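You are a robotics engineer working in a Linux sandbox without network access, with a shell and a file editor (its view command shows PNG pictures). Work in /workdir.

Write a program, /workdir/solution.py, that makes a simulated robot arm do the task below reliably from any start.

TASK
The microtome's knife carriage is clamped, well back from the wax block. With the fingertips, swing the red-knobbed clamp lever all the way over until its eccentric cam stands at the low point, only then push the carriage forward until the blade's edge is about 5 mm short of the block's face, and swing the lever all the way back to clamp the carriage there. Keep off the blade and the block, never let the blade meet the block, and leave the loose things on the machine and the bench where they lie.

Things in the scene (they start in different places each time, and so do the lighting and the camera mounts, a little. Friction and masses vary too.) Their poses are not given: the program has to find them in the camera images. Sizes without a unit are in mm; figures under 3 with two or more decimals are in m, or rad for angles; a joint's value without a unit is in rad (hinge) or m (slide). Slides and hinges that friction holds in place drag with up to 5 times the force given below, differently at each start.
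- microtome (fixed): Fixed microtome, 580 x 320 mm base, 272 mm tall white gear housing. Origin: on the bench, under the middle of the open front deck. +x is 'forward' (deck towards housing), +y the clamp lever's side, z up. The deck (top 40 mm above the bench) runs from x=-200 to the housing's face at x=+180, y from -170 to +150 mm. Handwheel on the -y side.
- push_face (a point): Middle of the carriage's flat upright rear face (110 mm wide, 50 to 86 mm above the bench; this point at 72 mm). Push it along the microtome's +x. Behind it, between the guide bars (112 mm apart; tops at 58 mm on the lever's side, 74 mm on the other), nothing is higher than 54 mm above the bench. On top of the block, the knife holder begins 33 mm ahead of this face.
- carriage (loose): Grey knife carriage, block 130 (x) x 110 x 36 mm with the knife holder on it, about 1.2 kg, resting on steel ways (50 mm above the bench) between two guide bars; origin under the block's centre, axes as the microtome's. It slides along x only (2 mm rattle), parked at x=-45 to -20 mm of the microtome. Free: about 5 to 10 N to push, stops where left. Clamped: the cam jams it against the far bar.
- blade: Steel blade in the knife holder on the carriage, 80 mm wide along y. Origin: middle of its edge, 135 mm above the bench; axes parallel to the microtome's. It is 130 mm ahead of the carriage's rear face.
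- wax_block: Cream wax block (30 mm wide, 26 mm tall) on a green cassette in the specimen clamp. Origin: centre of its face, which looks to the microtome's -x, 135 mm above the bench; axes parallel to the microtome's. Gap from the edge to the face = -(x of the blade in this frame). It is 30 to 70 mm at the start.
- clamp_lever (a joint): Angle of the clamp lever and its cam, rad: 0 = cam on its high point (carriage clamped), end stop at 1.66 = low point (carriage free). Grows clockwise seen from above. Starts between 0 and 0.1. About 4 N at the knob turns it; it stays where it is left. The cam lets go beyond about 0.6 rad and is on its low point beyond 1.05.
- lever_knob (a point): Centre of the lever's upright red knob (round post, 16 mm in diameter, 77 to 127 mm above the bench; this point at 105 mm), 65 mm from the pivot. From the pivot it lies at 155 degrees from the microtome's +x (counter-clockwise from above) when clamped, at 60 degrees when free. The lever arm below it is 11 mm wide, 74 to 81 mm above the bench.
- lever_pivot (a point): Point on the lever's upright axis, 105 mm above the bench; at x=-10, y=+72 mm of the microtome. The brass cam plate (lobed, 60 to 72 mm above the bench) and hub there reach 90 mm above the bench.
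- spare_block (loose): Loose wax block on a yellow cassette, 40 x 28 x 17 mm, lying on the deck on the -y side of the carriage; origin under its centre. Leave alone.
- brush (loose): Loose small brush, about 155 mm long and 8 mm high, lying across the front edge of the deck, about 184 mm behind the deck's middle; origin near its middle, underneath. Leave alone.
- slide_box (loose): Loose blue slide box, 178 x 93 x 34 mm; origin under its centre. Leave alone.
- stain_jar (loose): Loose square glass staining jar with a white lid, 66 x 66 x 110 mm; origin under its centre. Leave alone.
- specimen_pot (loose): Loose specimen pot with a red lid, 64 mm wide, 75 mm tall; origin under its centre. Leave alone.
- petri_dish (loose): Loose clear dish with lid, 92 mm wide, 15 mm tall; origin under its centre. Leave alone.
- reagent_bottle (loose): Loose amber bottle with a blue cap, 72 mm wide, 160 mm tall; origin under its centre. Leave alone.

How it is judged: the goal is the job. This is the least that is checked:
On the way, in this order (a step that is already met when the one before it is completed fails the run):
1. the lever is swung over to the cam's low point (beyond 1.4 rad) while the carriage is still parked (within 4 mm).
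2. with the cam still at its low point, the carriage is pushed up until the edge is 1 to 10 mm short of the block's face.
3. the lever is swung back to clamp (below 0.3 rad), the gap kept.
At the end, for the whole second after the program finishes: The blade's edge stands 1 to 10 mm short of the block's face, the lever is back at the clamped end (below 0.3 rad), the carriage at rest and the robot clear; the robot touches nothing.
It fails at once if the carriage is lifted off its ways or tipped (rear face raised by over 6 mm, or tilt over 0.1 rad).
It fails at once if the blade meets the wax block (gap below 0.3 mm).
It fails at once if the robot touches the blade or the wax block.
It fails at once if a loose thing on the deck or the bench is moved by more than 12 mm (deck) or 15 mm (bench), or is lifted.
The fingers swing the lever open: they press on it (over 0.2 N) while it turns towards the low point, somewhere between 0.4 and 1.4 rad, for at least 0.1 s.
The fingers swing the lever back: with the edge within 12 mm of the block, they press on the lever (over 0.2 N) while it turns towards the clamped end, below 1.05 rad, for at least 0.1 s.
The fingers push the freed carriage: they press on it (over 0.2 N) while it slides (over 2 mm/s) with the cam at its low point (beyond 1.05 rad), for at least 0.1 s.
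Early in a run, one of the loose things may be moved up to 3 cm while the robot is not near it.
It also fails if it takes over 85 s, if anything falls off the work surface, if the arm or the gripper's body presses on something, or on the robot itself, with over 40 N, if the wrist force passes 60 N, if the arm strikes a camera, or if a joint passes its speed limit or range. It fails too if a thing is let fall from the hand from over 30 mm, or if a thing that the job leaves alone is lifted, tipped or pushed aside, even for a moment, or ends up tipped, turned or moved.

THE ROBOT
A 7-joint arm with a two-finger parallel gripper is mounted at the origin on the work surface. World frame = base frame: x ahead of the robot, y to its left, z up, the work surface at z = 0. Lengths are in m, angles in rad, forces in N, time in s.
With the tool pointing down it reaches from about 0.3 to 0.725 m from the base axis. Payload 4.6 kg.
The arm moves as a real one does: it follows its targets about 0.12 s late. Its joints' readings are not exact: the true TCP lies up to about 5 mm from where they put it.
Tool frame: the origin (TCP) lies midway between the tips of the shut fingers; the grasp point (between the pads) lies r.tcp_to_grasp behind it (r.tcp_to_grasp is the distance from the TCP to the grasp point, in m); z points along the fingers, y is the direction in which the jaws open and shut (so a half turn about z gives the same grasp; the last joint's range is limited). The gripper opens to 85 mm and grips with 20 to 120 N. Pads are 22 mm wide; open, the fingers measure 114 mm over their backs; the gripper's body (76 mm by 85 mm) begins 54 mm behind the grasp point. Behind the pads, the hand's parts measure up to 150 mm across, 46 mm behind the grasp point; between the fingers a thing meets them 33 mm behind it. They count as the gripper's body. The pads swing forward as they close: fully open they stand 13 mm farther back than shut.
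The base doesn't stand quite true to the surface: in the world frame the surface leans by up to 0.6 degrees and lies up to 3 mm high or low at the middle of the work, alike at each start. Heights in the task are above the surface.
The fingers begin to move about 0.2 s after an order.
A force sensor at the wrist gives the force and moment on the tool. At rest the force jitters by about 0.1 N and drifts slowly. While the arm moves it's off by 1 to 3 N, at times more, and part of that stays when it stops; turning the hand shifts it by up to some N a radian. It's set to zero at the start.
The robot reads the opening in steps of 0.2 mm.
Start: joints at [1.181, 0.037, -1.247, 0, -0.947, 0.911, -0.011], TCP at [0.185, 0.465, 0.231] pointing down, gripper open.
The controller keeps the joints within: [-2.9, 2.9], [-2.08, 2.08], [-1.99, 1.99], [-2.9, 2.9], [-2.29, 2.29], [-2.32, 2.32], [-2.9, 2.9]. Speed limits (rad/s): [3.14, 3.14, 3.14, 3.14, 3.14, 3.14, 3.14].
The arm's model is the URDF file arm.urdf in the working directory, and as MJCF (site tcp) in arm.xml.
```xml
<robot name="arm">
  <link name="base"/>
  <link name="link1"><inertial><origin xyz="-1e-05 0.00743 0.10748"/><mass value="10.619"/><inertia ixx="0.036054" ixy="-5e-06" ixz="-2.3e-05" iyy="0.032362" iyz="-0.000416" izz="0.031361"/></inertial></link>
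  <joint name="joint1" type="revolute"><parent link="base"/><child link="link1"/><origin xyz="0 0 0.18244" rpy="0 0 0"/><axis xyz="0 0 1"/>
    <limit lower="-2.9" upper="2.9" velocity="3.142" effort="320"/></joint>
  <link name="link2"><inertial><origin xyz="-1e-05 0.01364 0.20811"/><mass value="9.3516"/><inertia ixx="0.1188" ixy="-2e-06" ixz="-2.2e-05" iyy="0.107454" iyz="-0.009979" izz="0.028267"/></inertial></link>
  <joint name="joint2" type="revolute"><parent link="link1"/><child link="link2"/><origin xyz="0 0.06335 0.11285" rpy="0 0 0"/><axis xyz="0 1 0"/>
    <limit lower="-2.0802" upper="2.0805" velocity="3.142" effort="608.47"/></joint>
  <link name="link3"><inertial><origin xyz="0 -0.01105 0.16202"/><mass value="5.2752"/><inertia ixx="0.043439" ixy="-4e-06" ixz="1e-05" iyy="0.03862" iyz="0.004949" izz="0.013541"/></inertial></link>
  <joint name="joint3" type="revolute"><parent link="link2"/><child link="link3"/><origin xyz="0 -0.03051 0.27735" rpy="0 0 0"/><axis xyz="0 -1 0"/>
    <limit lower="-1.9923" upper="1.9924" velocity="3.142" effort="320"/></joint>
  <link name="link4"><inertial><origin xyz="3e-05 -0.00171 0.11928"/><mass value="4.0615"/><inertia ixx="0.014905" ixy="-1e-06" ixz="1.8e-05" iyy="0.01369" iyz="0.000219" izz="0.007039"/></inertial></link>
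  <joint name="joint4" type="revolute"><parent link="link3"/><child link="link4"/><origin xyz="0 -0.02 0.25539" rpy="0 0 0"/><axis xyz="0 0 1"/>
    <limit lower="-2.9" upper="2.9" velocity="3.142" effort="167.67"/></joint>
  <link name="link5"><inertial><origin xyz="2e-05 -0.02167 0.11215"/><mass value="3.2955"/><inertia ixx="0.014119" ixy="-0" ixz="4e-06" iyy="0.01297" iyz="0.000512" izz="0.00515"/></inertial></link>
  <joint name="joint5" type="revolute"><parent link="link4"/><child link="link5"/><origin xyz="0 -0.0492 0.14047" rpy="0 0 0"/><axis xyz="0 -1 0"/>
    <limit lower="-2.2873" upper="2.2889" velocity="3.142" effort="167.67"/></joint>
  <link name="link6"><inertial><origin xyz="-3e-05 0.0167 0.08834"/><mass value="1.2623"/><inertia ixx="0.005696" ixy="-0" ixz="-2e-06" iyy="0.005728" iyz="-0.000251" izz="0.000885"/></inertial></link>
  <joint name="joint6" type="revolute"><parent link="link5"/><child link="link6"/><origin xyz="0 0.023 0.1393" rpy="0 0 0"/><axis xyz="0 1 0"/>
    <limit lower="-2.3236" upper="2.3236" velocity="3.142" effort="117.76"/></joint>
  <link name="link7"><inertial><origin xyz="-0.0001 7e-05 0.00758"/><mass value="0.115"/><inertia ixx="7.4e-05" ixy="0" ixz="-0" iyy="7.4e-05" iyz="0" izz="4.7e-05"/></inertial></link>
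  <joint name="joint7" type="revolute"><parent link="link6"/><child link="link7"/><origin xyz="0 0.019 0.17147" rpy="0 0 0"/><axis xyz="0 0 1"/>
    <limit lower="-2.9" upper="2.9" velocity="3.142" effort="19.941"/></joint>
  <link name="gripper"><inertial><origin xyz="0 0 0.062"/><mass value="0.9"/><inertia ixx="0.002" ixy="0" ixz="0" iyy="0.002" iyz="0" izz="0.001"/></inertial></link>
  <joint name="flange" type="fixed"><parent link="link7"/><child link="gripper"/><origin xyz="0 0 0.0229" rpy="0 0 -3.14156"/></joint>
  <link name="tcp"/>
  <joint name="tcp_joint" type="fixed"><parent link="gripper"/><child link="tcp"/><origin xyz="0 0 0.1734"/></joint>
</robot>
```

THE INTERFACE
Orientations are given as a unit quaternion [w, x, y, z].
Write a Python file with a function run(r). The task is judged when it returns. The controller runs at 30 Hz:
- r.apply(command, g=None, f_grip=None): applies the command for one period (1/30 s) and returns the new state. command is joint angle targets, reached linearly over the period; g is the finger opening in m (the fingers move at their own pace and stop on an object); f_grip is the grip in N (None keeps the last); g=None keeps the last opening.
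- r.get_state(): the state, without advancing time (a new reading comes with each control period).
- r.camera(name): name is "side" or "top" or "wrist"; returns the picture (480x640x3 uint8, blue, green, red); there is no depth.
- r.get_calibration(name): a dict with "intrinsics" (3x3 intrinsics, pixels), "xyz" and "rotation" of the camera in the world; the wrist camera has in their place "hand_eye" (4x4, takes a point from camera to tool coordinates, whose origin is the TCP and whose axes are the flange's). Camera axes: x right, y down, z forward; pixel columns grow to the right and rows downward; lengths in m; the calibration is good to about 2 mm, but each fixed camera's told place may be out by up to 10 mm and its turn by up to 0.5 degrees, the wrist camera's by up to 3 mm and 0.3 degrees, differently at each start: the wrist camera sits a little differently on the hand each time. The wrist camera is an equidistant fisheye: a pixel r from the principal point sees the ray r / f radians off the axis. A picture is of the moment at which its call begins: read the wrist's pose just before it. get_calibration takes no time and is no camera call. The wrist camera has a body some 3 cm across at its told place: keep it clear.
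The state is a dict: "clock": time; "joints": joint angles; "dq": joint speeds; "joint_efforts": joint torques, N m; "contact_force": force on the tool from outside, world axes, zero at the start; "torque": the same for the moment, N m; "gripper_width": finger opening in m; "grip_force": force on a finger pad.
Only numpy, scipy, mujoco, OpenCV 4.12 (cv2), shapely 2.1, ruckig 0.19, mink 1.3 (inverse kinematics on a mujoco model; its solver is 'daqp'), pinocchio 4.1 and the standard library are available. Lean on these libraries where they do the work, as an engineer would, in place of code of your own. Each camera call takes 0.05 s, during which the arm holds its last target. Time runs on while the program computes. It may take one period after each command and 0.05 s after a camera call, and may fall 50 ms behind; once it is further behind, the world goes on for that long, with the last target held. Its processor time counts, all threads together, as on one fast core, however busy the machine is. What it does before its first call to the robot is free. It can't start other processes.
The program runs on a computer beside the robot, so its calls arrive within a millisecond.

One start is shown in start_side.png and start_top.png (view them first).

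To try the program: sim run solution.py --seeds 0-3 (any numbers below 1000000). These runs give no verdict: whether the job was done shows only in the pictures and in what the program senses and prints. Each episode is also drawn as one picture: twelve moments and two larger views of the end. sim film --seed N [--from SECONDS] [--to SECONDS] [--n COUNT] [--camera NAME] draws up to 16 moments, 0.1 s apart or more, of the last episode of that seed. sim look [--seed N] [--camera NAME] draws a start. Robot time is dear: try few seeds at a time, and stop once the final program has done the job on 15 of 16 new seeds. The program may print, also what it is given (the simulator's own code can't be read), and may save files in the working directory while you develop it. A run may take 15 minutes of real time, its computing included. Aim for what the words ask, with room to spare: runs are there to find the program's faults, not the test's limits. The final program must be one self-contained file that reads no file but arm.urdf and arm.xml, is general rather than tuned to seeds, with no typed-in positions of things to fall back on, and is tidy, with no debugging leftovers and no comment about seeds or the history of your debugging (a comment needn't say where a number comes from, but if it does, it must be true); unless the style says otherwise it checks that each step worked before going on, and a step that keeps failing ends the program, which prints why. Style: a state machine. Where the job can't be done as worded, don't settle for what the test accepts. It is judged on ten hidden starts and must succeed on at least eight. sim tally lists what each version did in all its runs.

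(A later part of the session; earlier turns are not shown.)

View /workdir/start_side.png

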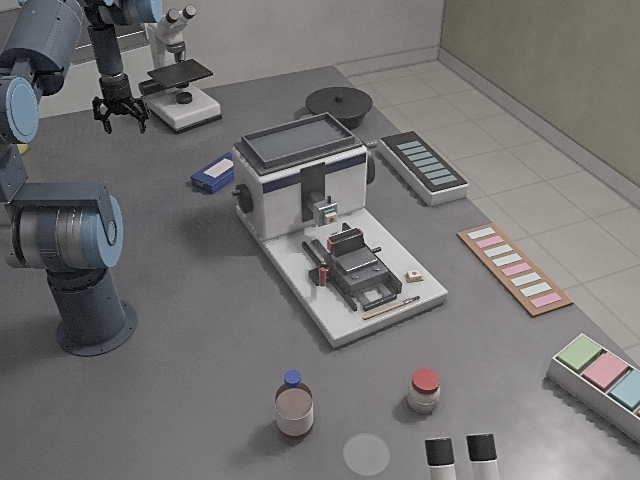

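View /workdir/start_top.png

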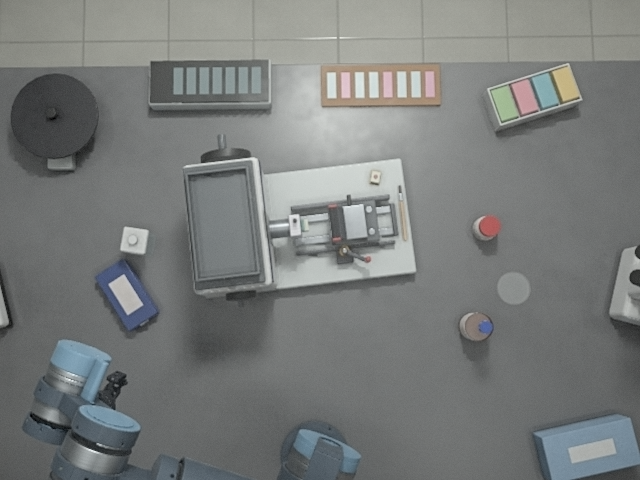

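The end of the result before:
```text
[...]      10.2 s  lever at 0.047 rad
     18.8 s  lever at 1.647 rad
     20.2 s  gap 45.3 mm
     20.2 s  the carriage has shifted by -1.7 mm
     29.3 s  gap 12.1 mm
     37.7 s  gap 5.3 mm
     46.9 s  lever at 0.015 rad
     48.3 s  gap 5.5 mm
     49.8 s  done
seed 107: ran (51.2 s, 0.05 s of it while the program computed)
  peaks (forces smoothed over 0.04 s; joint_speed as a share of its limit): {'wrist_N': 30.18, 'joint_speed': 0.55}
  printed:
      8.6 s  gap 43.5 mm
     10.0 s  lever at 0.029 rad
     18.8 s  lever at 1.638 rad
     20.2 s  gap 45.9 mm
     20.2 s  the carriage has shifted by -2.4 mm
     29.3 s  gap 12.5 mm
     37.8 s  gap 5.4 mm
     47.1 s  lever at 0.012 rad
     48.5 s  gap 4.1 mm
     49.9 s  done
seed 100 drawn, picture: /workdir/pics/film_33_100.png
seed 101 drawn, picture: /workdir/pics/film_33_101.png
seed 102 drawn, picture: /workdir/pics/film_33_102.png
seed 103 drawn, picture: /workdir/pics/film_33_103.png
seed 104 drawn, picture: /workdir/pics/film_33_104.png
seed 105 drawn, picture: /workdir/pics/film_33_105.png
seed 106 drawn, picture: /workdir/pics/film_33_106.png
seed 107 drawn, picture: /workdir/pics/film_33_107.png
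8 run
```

```bash
cd /workdir; sim tally solution.py; ls -t pics | head -12; sed -n 18,58p solution.py
```

View /workdir/pics/film_33_107.png

```text
version 1, probe0.py: 6 runs, on seeds 0-5; peak wrist force 0 N, highest fall 0 mm, largest shift of a thing to be left alone 0 mm
version 2, probe1.py: 3 runs, on seeds 0-2; peak wrist force 1 N, highest fall 0 mm, largest shift of a thing to be left alone 0 mm
version 3, dev.py: 2 runs, on seeds 0-1; peak wrist force 25 N, highest fall 0 mm, largest shift of a thing to be left alone 0 mm
version 4, dev.py: 6 runs, on seeds 2-7; peak wrist force 30 N, highest fall 0 mm, largest shift of a thing to be left alone 0 mm
version 5, probe2.py: 2 runs, on seeds 5-6; peak wrist force 34 N, highest fall 0 mm, largest shift of a thing to be left alone 0 mm
version 6, probe2.py: 2 runs, on seeds 5-6; peak wrist force 62 N, highest fall 0 mm, largest shift of a thing to be left alone 0 mm
version 7, probe2.py: 1 runs, on seeds 5; peak wrist force 38 N, highest fall 0 mm, largest shift of a thing to be left alone 0 mm
version 8, dev.py: 3 runs, on seeds 4-6; peak wrist force 33 N, highest fall 0 mm, largest shift of a thing to be left alone 0 mm
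version 9, solution.py as it stands: 8 runs, on seeds 100-107; peak wrist force 30 N, highest fall 0 mm, largest shift of a thing to be left alone 0 mm
film_33_107.png
film_33_106.png
film_33_105.png
film_33_104.png
film_33_103.png
film_33_102.png
film_33_101.png
film_33_100.png
film_25_6.png
film_25_5.png
film_25_4.png
film_22_5.png
cv2.setNumThreads(1)

# The microtome's shape.
DECK_Z, DECK_REAR, DECK_RIGHT, DECK_LEFT = 0.040, -0.200, -0.170, 0.150
DECK_ROUNDING = 0.0011          # the rounded rim shows this far inside the deck's outline
PIVOT = np.array([-0.010, 0.072])
LEVER_LENGTH, KNOB_RADIUS, KNOB_TOP = 0.065, 0.008, 0.127
CLAMPED_BEARING = np.radians(155)
LEVER_CLAMPED, LEVER_FREE = 0.0, 1.66
BLADE_Z, BLOCK_TOP = 0.135, 0.148
REAR_FACE_TO_EDGE = 0.130
GUARD_TO_EDGE = 0.024           # from the rear ends of the blade's two red guards
FACE_TO_CASSETTE = 0.012

# The hand.
DT = 1 / 30
LAG_STEPS = 4
TOOL_DOWN = np.diag([1.0, -1.0, -1.0, 1.0])
PAD_HALF_WIDTH = 0.011
GRIP = 100.0
FORK_OPENING = 0.052            # the jaws straddle the knob loosely and drive it with one pad
FORK_SQUARE_AT = 0.6            # the lever angle at which the pads are parallel to the lever

# The plan.
TRANSIT_Z, SURVEY_Z, HOVER_Z, LEVER_Z, PUSH_Z = 0.350, 0.270, 0.180, 0.099, 0.069
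CREEP_HEIGHT = 0.038            # the last, slow part of a descent
GAP_GOAL, GAP_TOLERANCE = 0.0053, 0.001         # clamping may draw the carriage a little forward
GAP_ACCEPTED = (0.0025, 0.0075)
FIRST_PUSH_GAP = 0.013          # leaves room for the hand-eye error, which this push reveals
LEVER_TOLERANCE = {LEVER_FREE: 0.07, LEVER_CLAMPED: 0.15}   # the loaded cam can ease off its stop
LEVER_RUN_UP, STOP_SEARCH = 0.32, 0.10
SWING_SPEED, SWING_ACCELERATION = 0.18, 2.0     # a slow cam rolls the carriage along with it
FREE_FORCE, DESCENT_FORCE, PUSH_FORCE, LEVER_FORCE = 15.0, 8.0, 35.0, 48.0
END_STOP_FORCE = 5.0            # over the lever's running drag
MAX_TRIES, MAX_PUSHES, MAX_CLAMPINGS = 3, 4, 2


class Failure(Exception):
    """The job cannot go on."""
```

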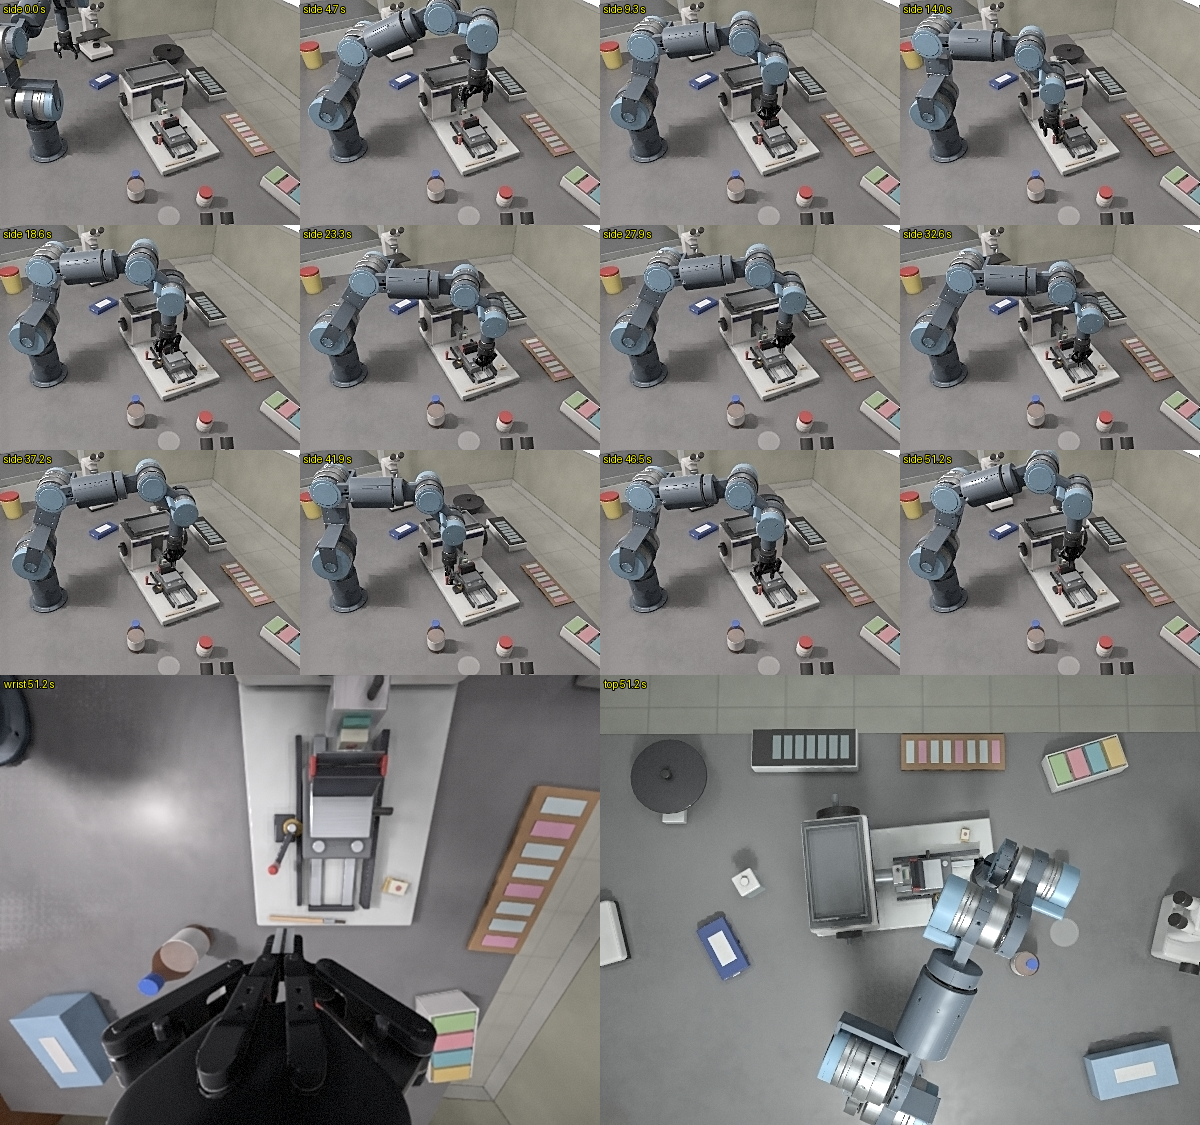

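```bash
cd /workdir; sim tally | tail -1; sim run solution.py --seeds 108-115; sim tally | tail -1
python3 - <<'E'
import cv2,glob,numpy as np
o=[]
for s in range(100,116):
    im=cv2.imread(sorted(glob.glob('pics/film_*_%d.png'%s))[-1])[675:945,220:480]
    im=cv2.resize(im,None,fx=1.6,fy=1.6,interpolation=cv2.INTER_CUBIC);cv2.putText(im,str(s),(5,20),0,.7,(0,255,0),2);o.append(im)
cv2.imwrite('a.png',np.vstack([np.hstack(o[i:i+4]) for i in range(0,16,4)]))
E
```

View /workdir/a.png

```text
version 9, solution.py as it stands: 8 runs, on seeds 100-107; peak wrist force 30 N, highest fall 0 mm, largest shift of a thing to be left alone 0 mm
seed 108: ran (51.92 s, 0.07 s of it while the program computed)
  peaks (forces smoothed over 0.04 s; joint_speed as a share of its limit): {'wrist_N': 29.7, 'joint_speed': 0.56}
  printed:
      8.5 s  gap 52.2 mm
      9.9 s  lever at 0.053 rad
     18.9 s  lever at 1.641 rad
     20.3 s  gap 54.7 mm
     20.3 s  the carriage has shifted by -2.5 mm
     29.9 s  gap 14.7 mm
     38.6 s  gap 5.3 mm
     47.8 s  lever at 0.008 rad
     49.2 s  gap 4.7 mm
     50.6 s  done
seed 109: ran (49.95 s, 0.07 s of it while the program computed)
  peaks (forces smoothed over 0.04 s; joint_speed as a share of its limit): {'wrist_N': 21.17, 'joint_speed': 0.56}
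  printed:
      8.3 s  gap 38.2 mm
      9.8 s  lever at 0.075 rad
     18.2 s  lever at 1.618 rad
     19.7 s  gap 40.8 mm
     19.7 s  the carriage has shifted by -2.4 mm
     28.5 s  gap 11.7 mm
     36.9 s  gap 5.4 mm
     45.8 s  lever at 0.031 rad
     47.2 s  gap 5.2 mm
     48.6 s  done
seed 110: ran (51.73 s, 0.07 s of it while the program computed)
  peaks (forces smoothed over 0.04 s; joint_speed as a share of its limit): {'wrist_N': 23.75, 'joint_speed': 0.55}
  printed:
      8.5 s  gap 55.1 mm
      9.9 s  lever at 0.018 rad
     18.7 s  lever at 1.640 rad
     20.1 s  gap 57.0 mm
     20.1 s  the carriage has shifted by -2.0 mm
     29.8 s  gap 14.2 mm
     38.5 s  gap 5.5 mm
     47.6 s  lever at 0.007 rad
     49.0 s  gap 5.5 mm
     50.4 s  done
seed 111: ran (35.5 s, 0.07 s of it while the program computed)
  peaks (forces smoothed over 0.04 s; joint_speed as a share of its limit): {'wrist_N': 25.71, 'joint_speed': 0.55}
  printed:
      8.7 s  gap 46.1 mm
     10.1 s  lever at -0.018 rad
     18.1 s  lever at 1.519 rad
     26.1 s  lever at 1.519 rad
     34.1 s  lever at 1.519 rad
     34.1 s  gave up in UNCLAMP: the lever stays at 1.52 rad instead of 1.66
seed 112: ran (50.75 s, 0.07 s of it while the program computed)
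  peaks (forces smoothed over 0.04 s; joint_speed as a share of its limit): {'wrist_N': 27.74, 'joint_speed': 0.56}
  printed:
      8.3 s  gap 43.0 mm
      9.8 s  lever at 0.076 rad
     18.6 s  lever at 1.653 rad
     20.0 s  gap 44.5 mm
     20.0 s  the carriage has shifted by -1.6 mm
     29.1 s  gap 12.0 mm
     37.4 s  gap 5.3 mm
     46.5 s  lever at 0.006 rad
     48.0 s  gap 4.9 mm
     49.5 s  done
seed 113: ran (50.61 s, 0.06 s of it while the program computed)
  peaks (forces smoothed over 0.04 s; joint_speed as a share of its limit): {'wrist_N': 23.49, 'joint_speed': 0.55}
  printed:
      8.6 s  gap 45.9 mm
     10.1 s  lever at 0.038 rad
     18.5 s  lever at 1.624 rad
     19.9 s  gap 47.7 mm
     19.9 s  the carriage has shifted by -1.7 mm
     29.1 s  gap 10.2 mm
     37.3 s  gap 5.3 mm
     46.5 s  lever at 0.032 rad
     47.9 s  gap 4.4 mm
     49.3 s  done
seed 114: ran (51.74 s, 0.06 s of it while the program computed)
  peaks (forces smoothed over 0.04 s; joint_speed as a share of its limit): {'wrist_N': 23.14, 'joint_speed': 0.54}
  printed:
      8.7 s  gap 51.3 mm
     10.2 s  lever at 0.105 rad
     18.9 s  lever at 1.651 rad
     20.4 s  gap 52.8 mm
     20.4 s  the carriage has shifted by -1.5 mm
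     29.9 s  gap 13.4 mm
     38.5 s  gap 5.3 mm
     47.5 s  lever at 0.017 rad
     49.0 s  gap 4.7 mm
     50.4 s  done
seed 115: ran (51.91 s, 0.06 s of it while the program computed)
  peaks (forces smoothed over 0.04 s; joint_speed as a share of its limit): {'wrist_N': 32.7, 'joint_speed': 0.55}
  printed:
      8.5 s  gap 61.3 mm
     10.0 s  lever at 0.023 rad
     18.5 s  lever at 1.643 rad
     20.0 s  gap 63.4 mm
     20.0 s  the carriage has shifted by -2.1 mm
     30.0 s  gap 11.2 mm
     38.3 s  gap 5.3 mm
     47.7 s  lever at 0.004 rad
     49.2 s  gap 5.3 mm
     50.6 s  done
seed 108 drawn, picture: /workdir/pics/film_41_108.png
seed 109 drawn, picture: /workdir/pics/film_41_109.png
seed 110 drawn, picture: /workdir/pics/film_41_110.png
seed 111 drawn, picture: /workdir/pics/film_41_111.png
seed 112 drawn, picture: /workdir/pics/film_41_112.png
seed 113 drawn, picture: /workdir/pics/film_41_113.png
seed 114 drawn, picture: /workdir/pics/film_41_114.png
seed 115 drawn, picture: /workdir/pics/film_41_115.png
8 run
version 9, solution.py as it stands: 16 runs, on seeds 100-115; peak wrist force 33 N, highest fall 0 mm, largest shift of a thing to be left alone 0 mm
```

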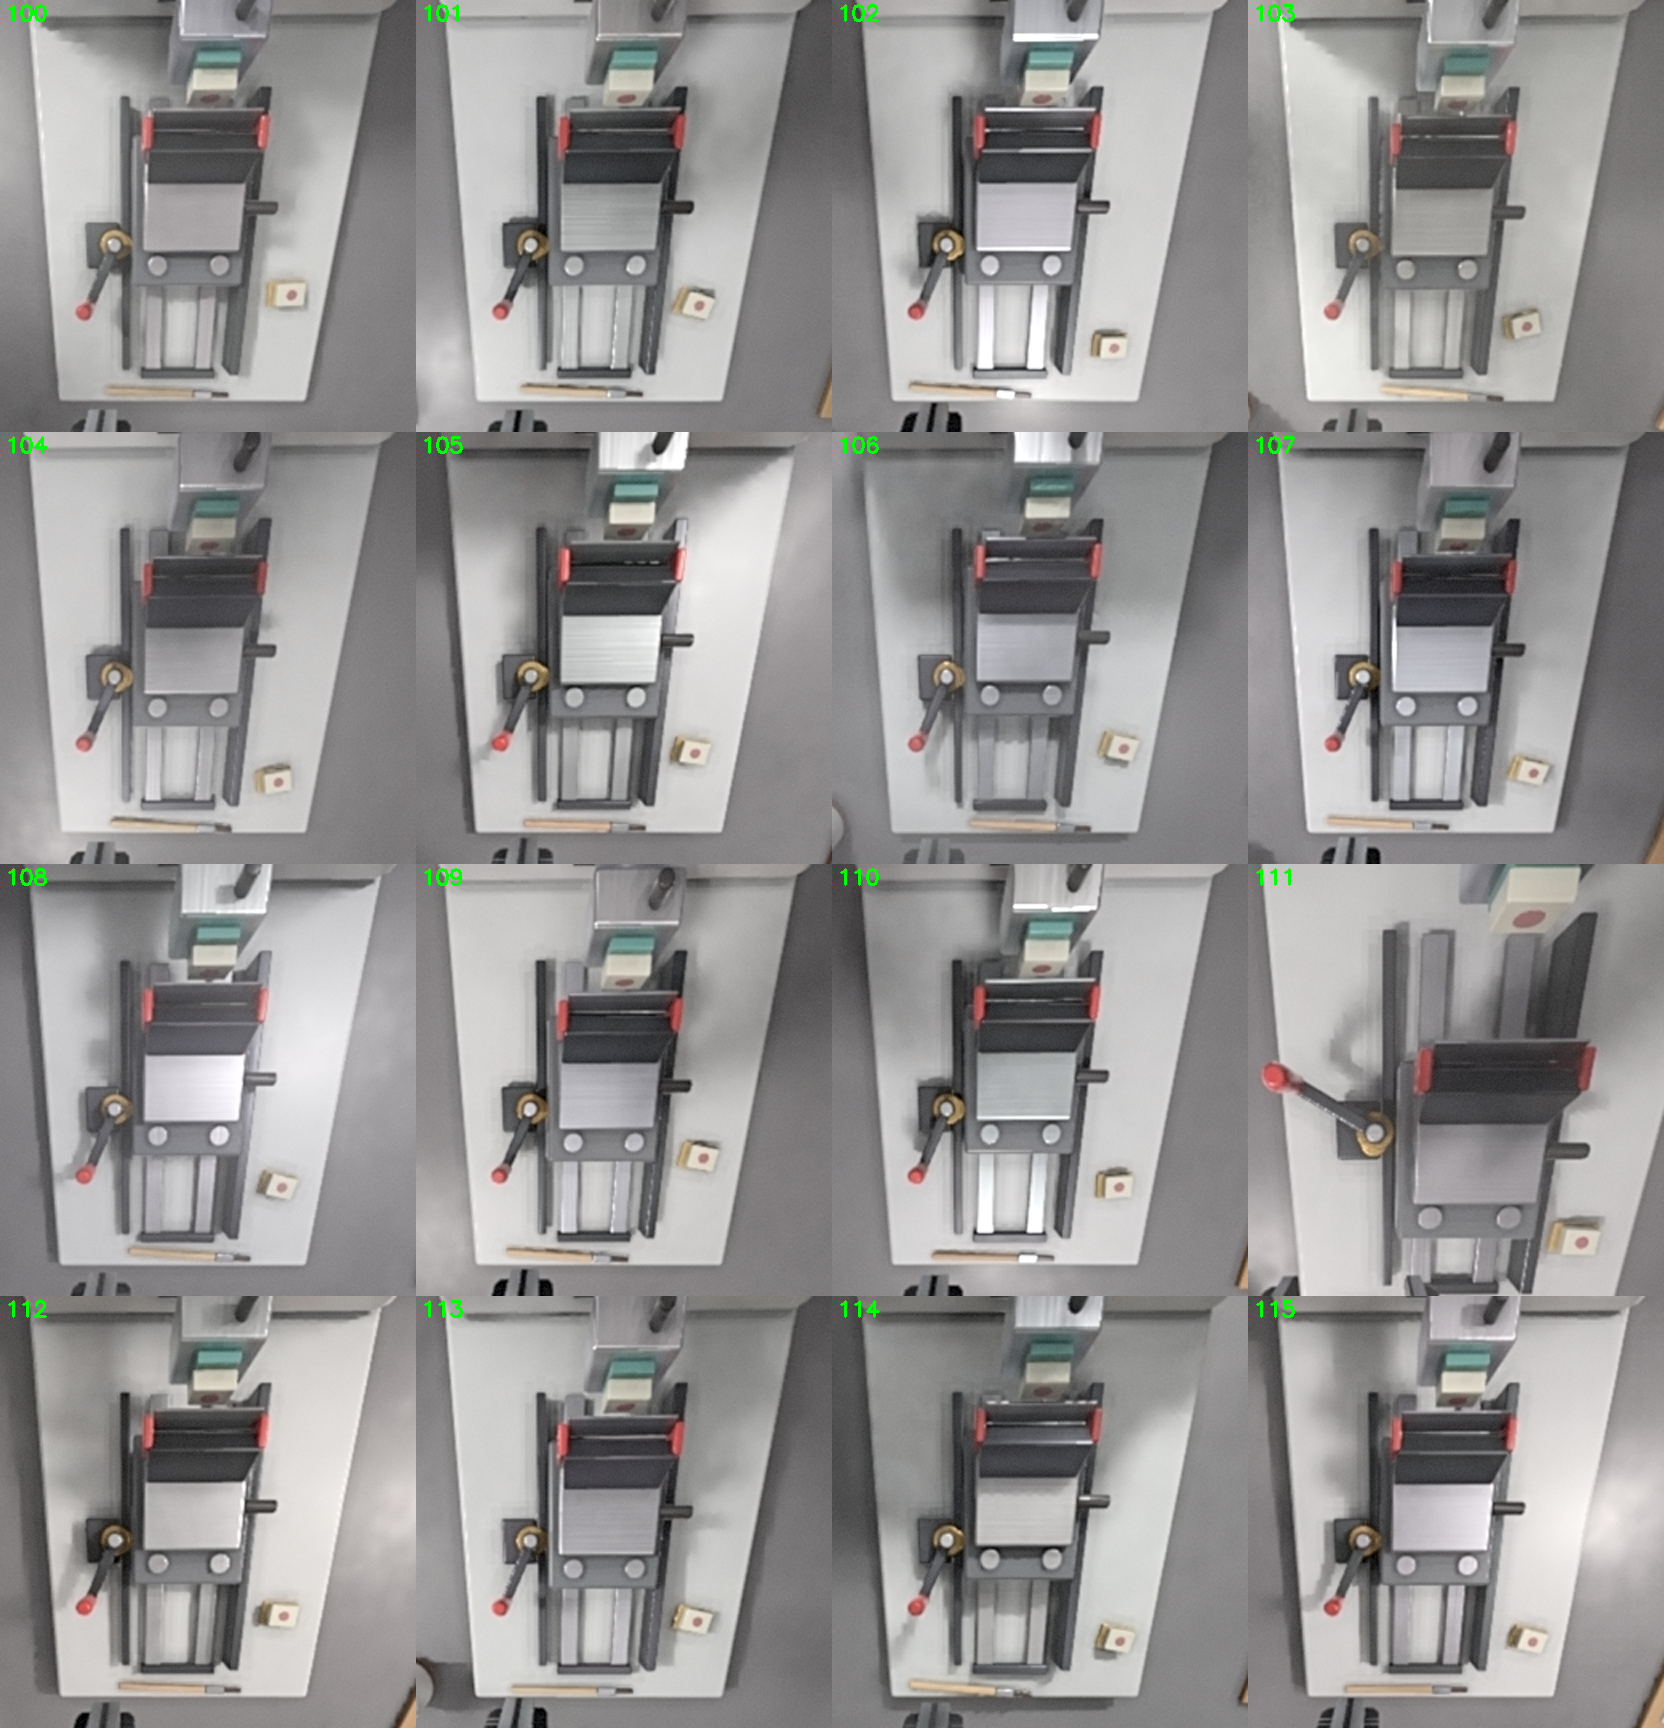

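```bash
cd /workdir; p=$(sim film --seed 111 --from 5 --to 10.4 --n 6 --camera wrist | grep -o '/workdir/pics/[^ ]*png' | tail -1); q=$(sim film --seed 110 --from 5 --to 10.2 --n 6 --camera wrist | grep -o '/workdir/pics/[^ ]*png' | tail -1); python3 -c "
import cv2,numpy as np
cv2.imwrite('a.png',np.vstack([cv2.imread('$p'),cv2.imread('$q')]))"; sim tally | tail -1; grep -niE 'seed|pickle|imwrite|open\(|debug' solution.py
```

View /workdir/a.png

```text
version 9, solution.py as it stands: 16 runs, on seeds 100-115; peak wrist force 33 N, highest fall 0 mm, largest shift of a thing to be left alone 0 mm
```

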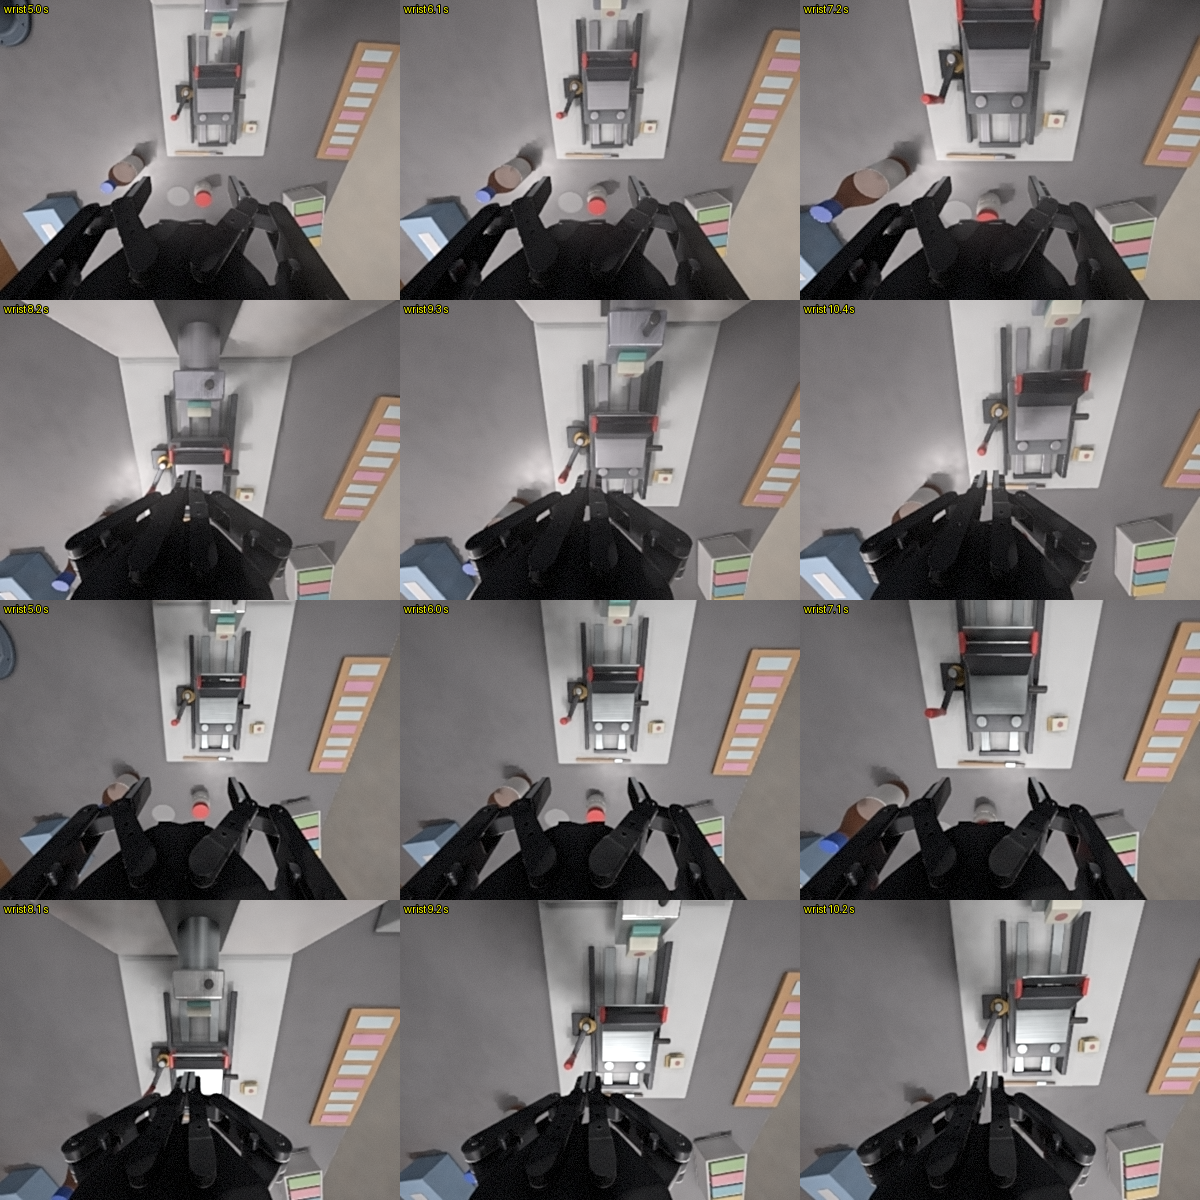

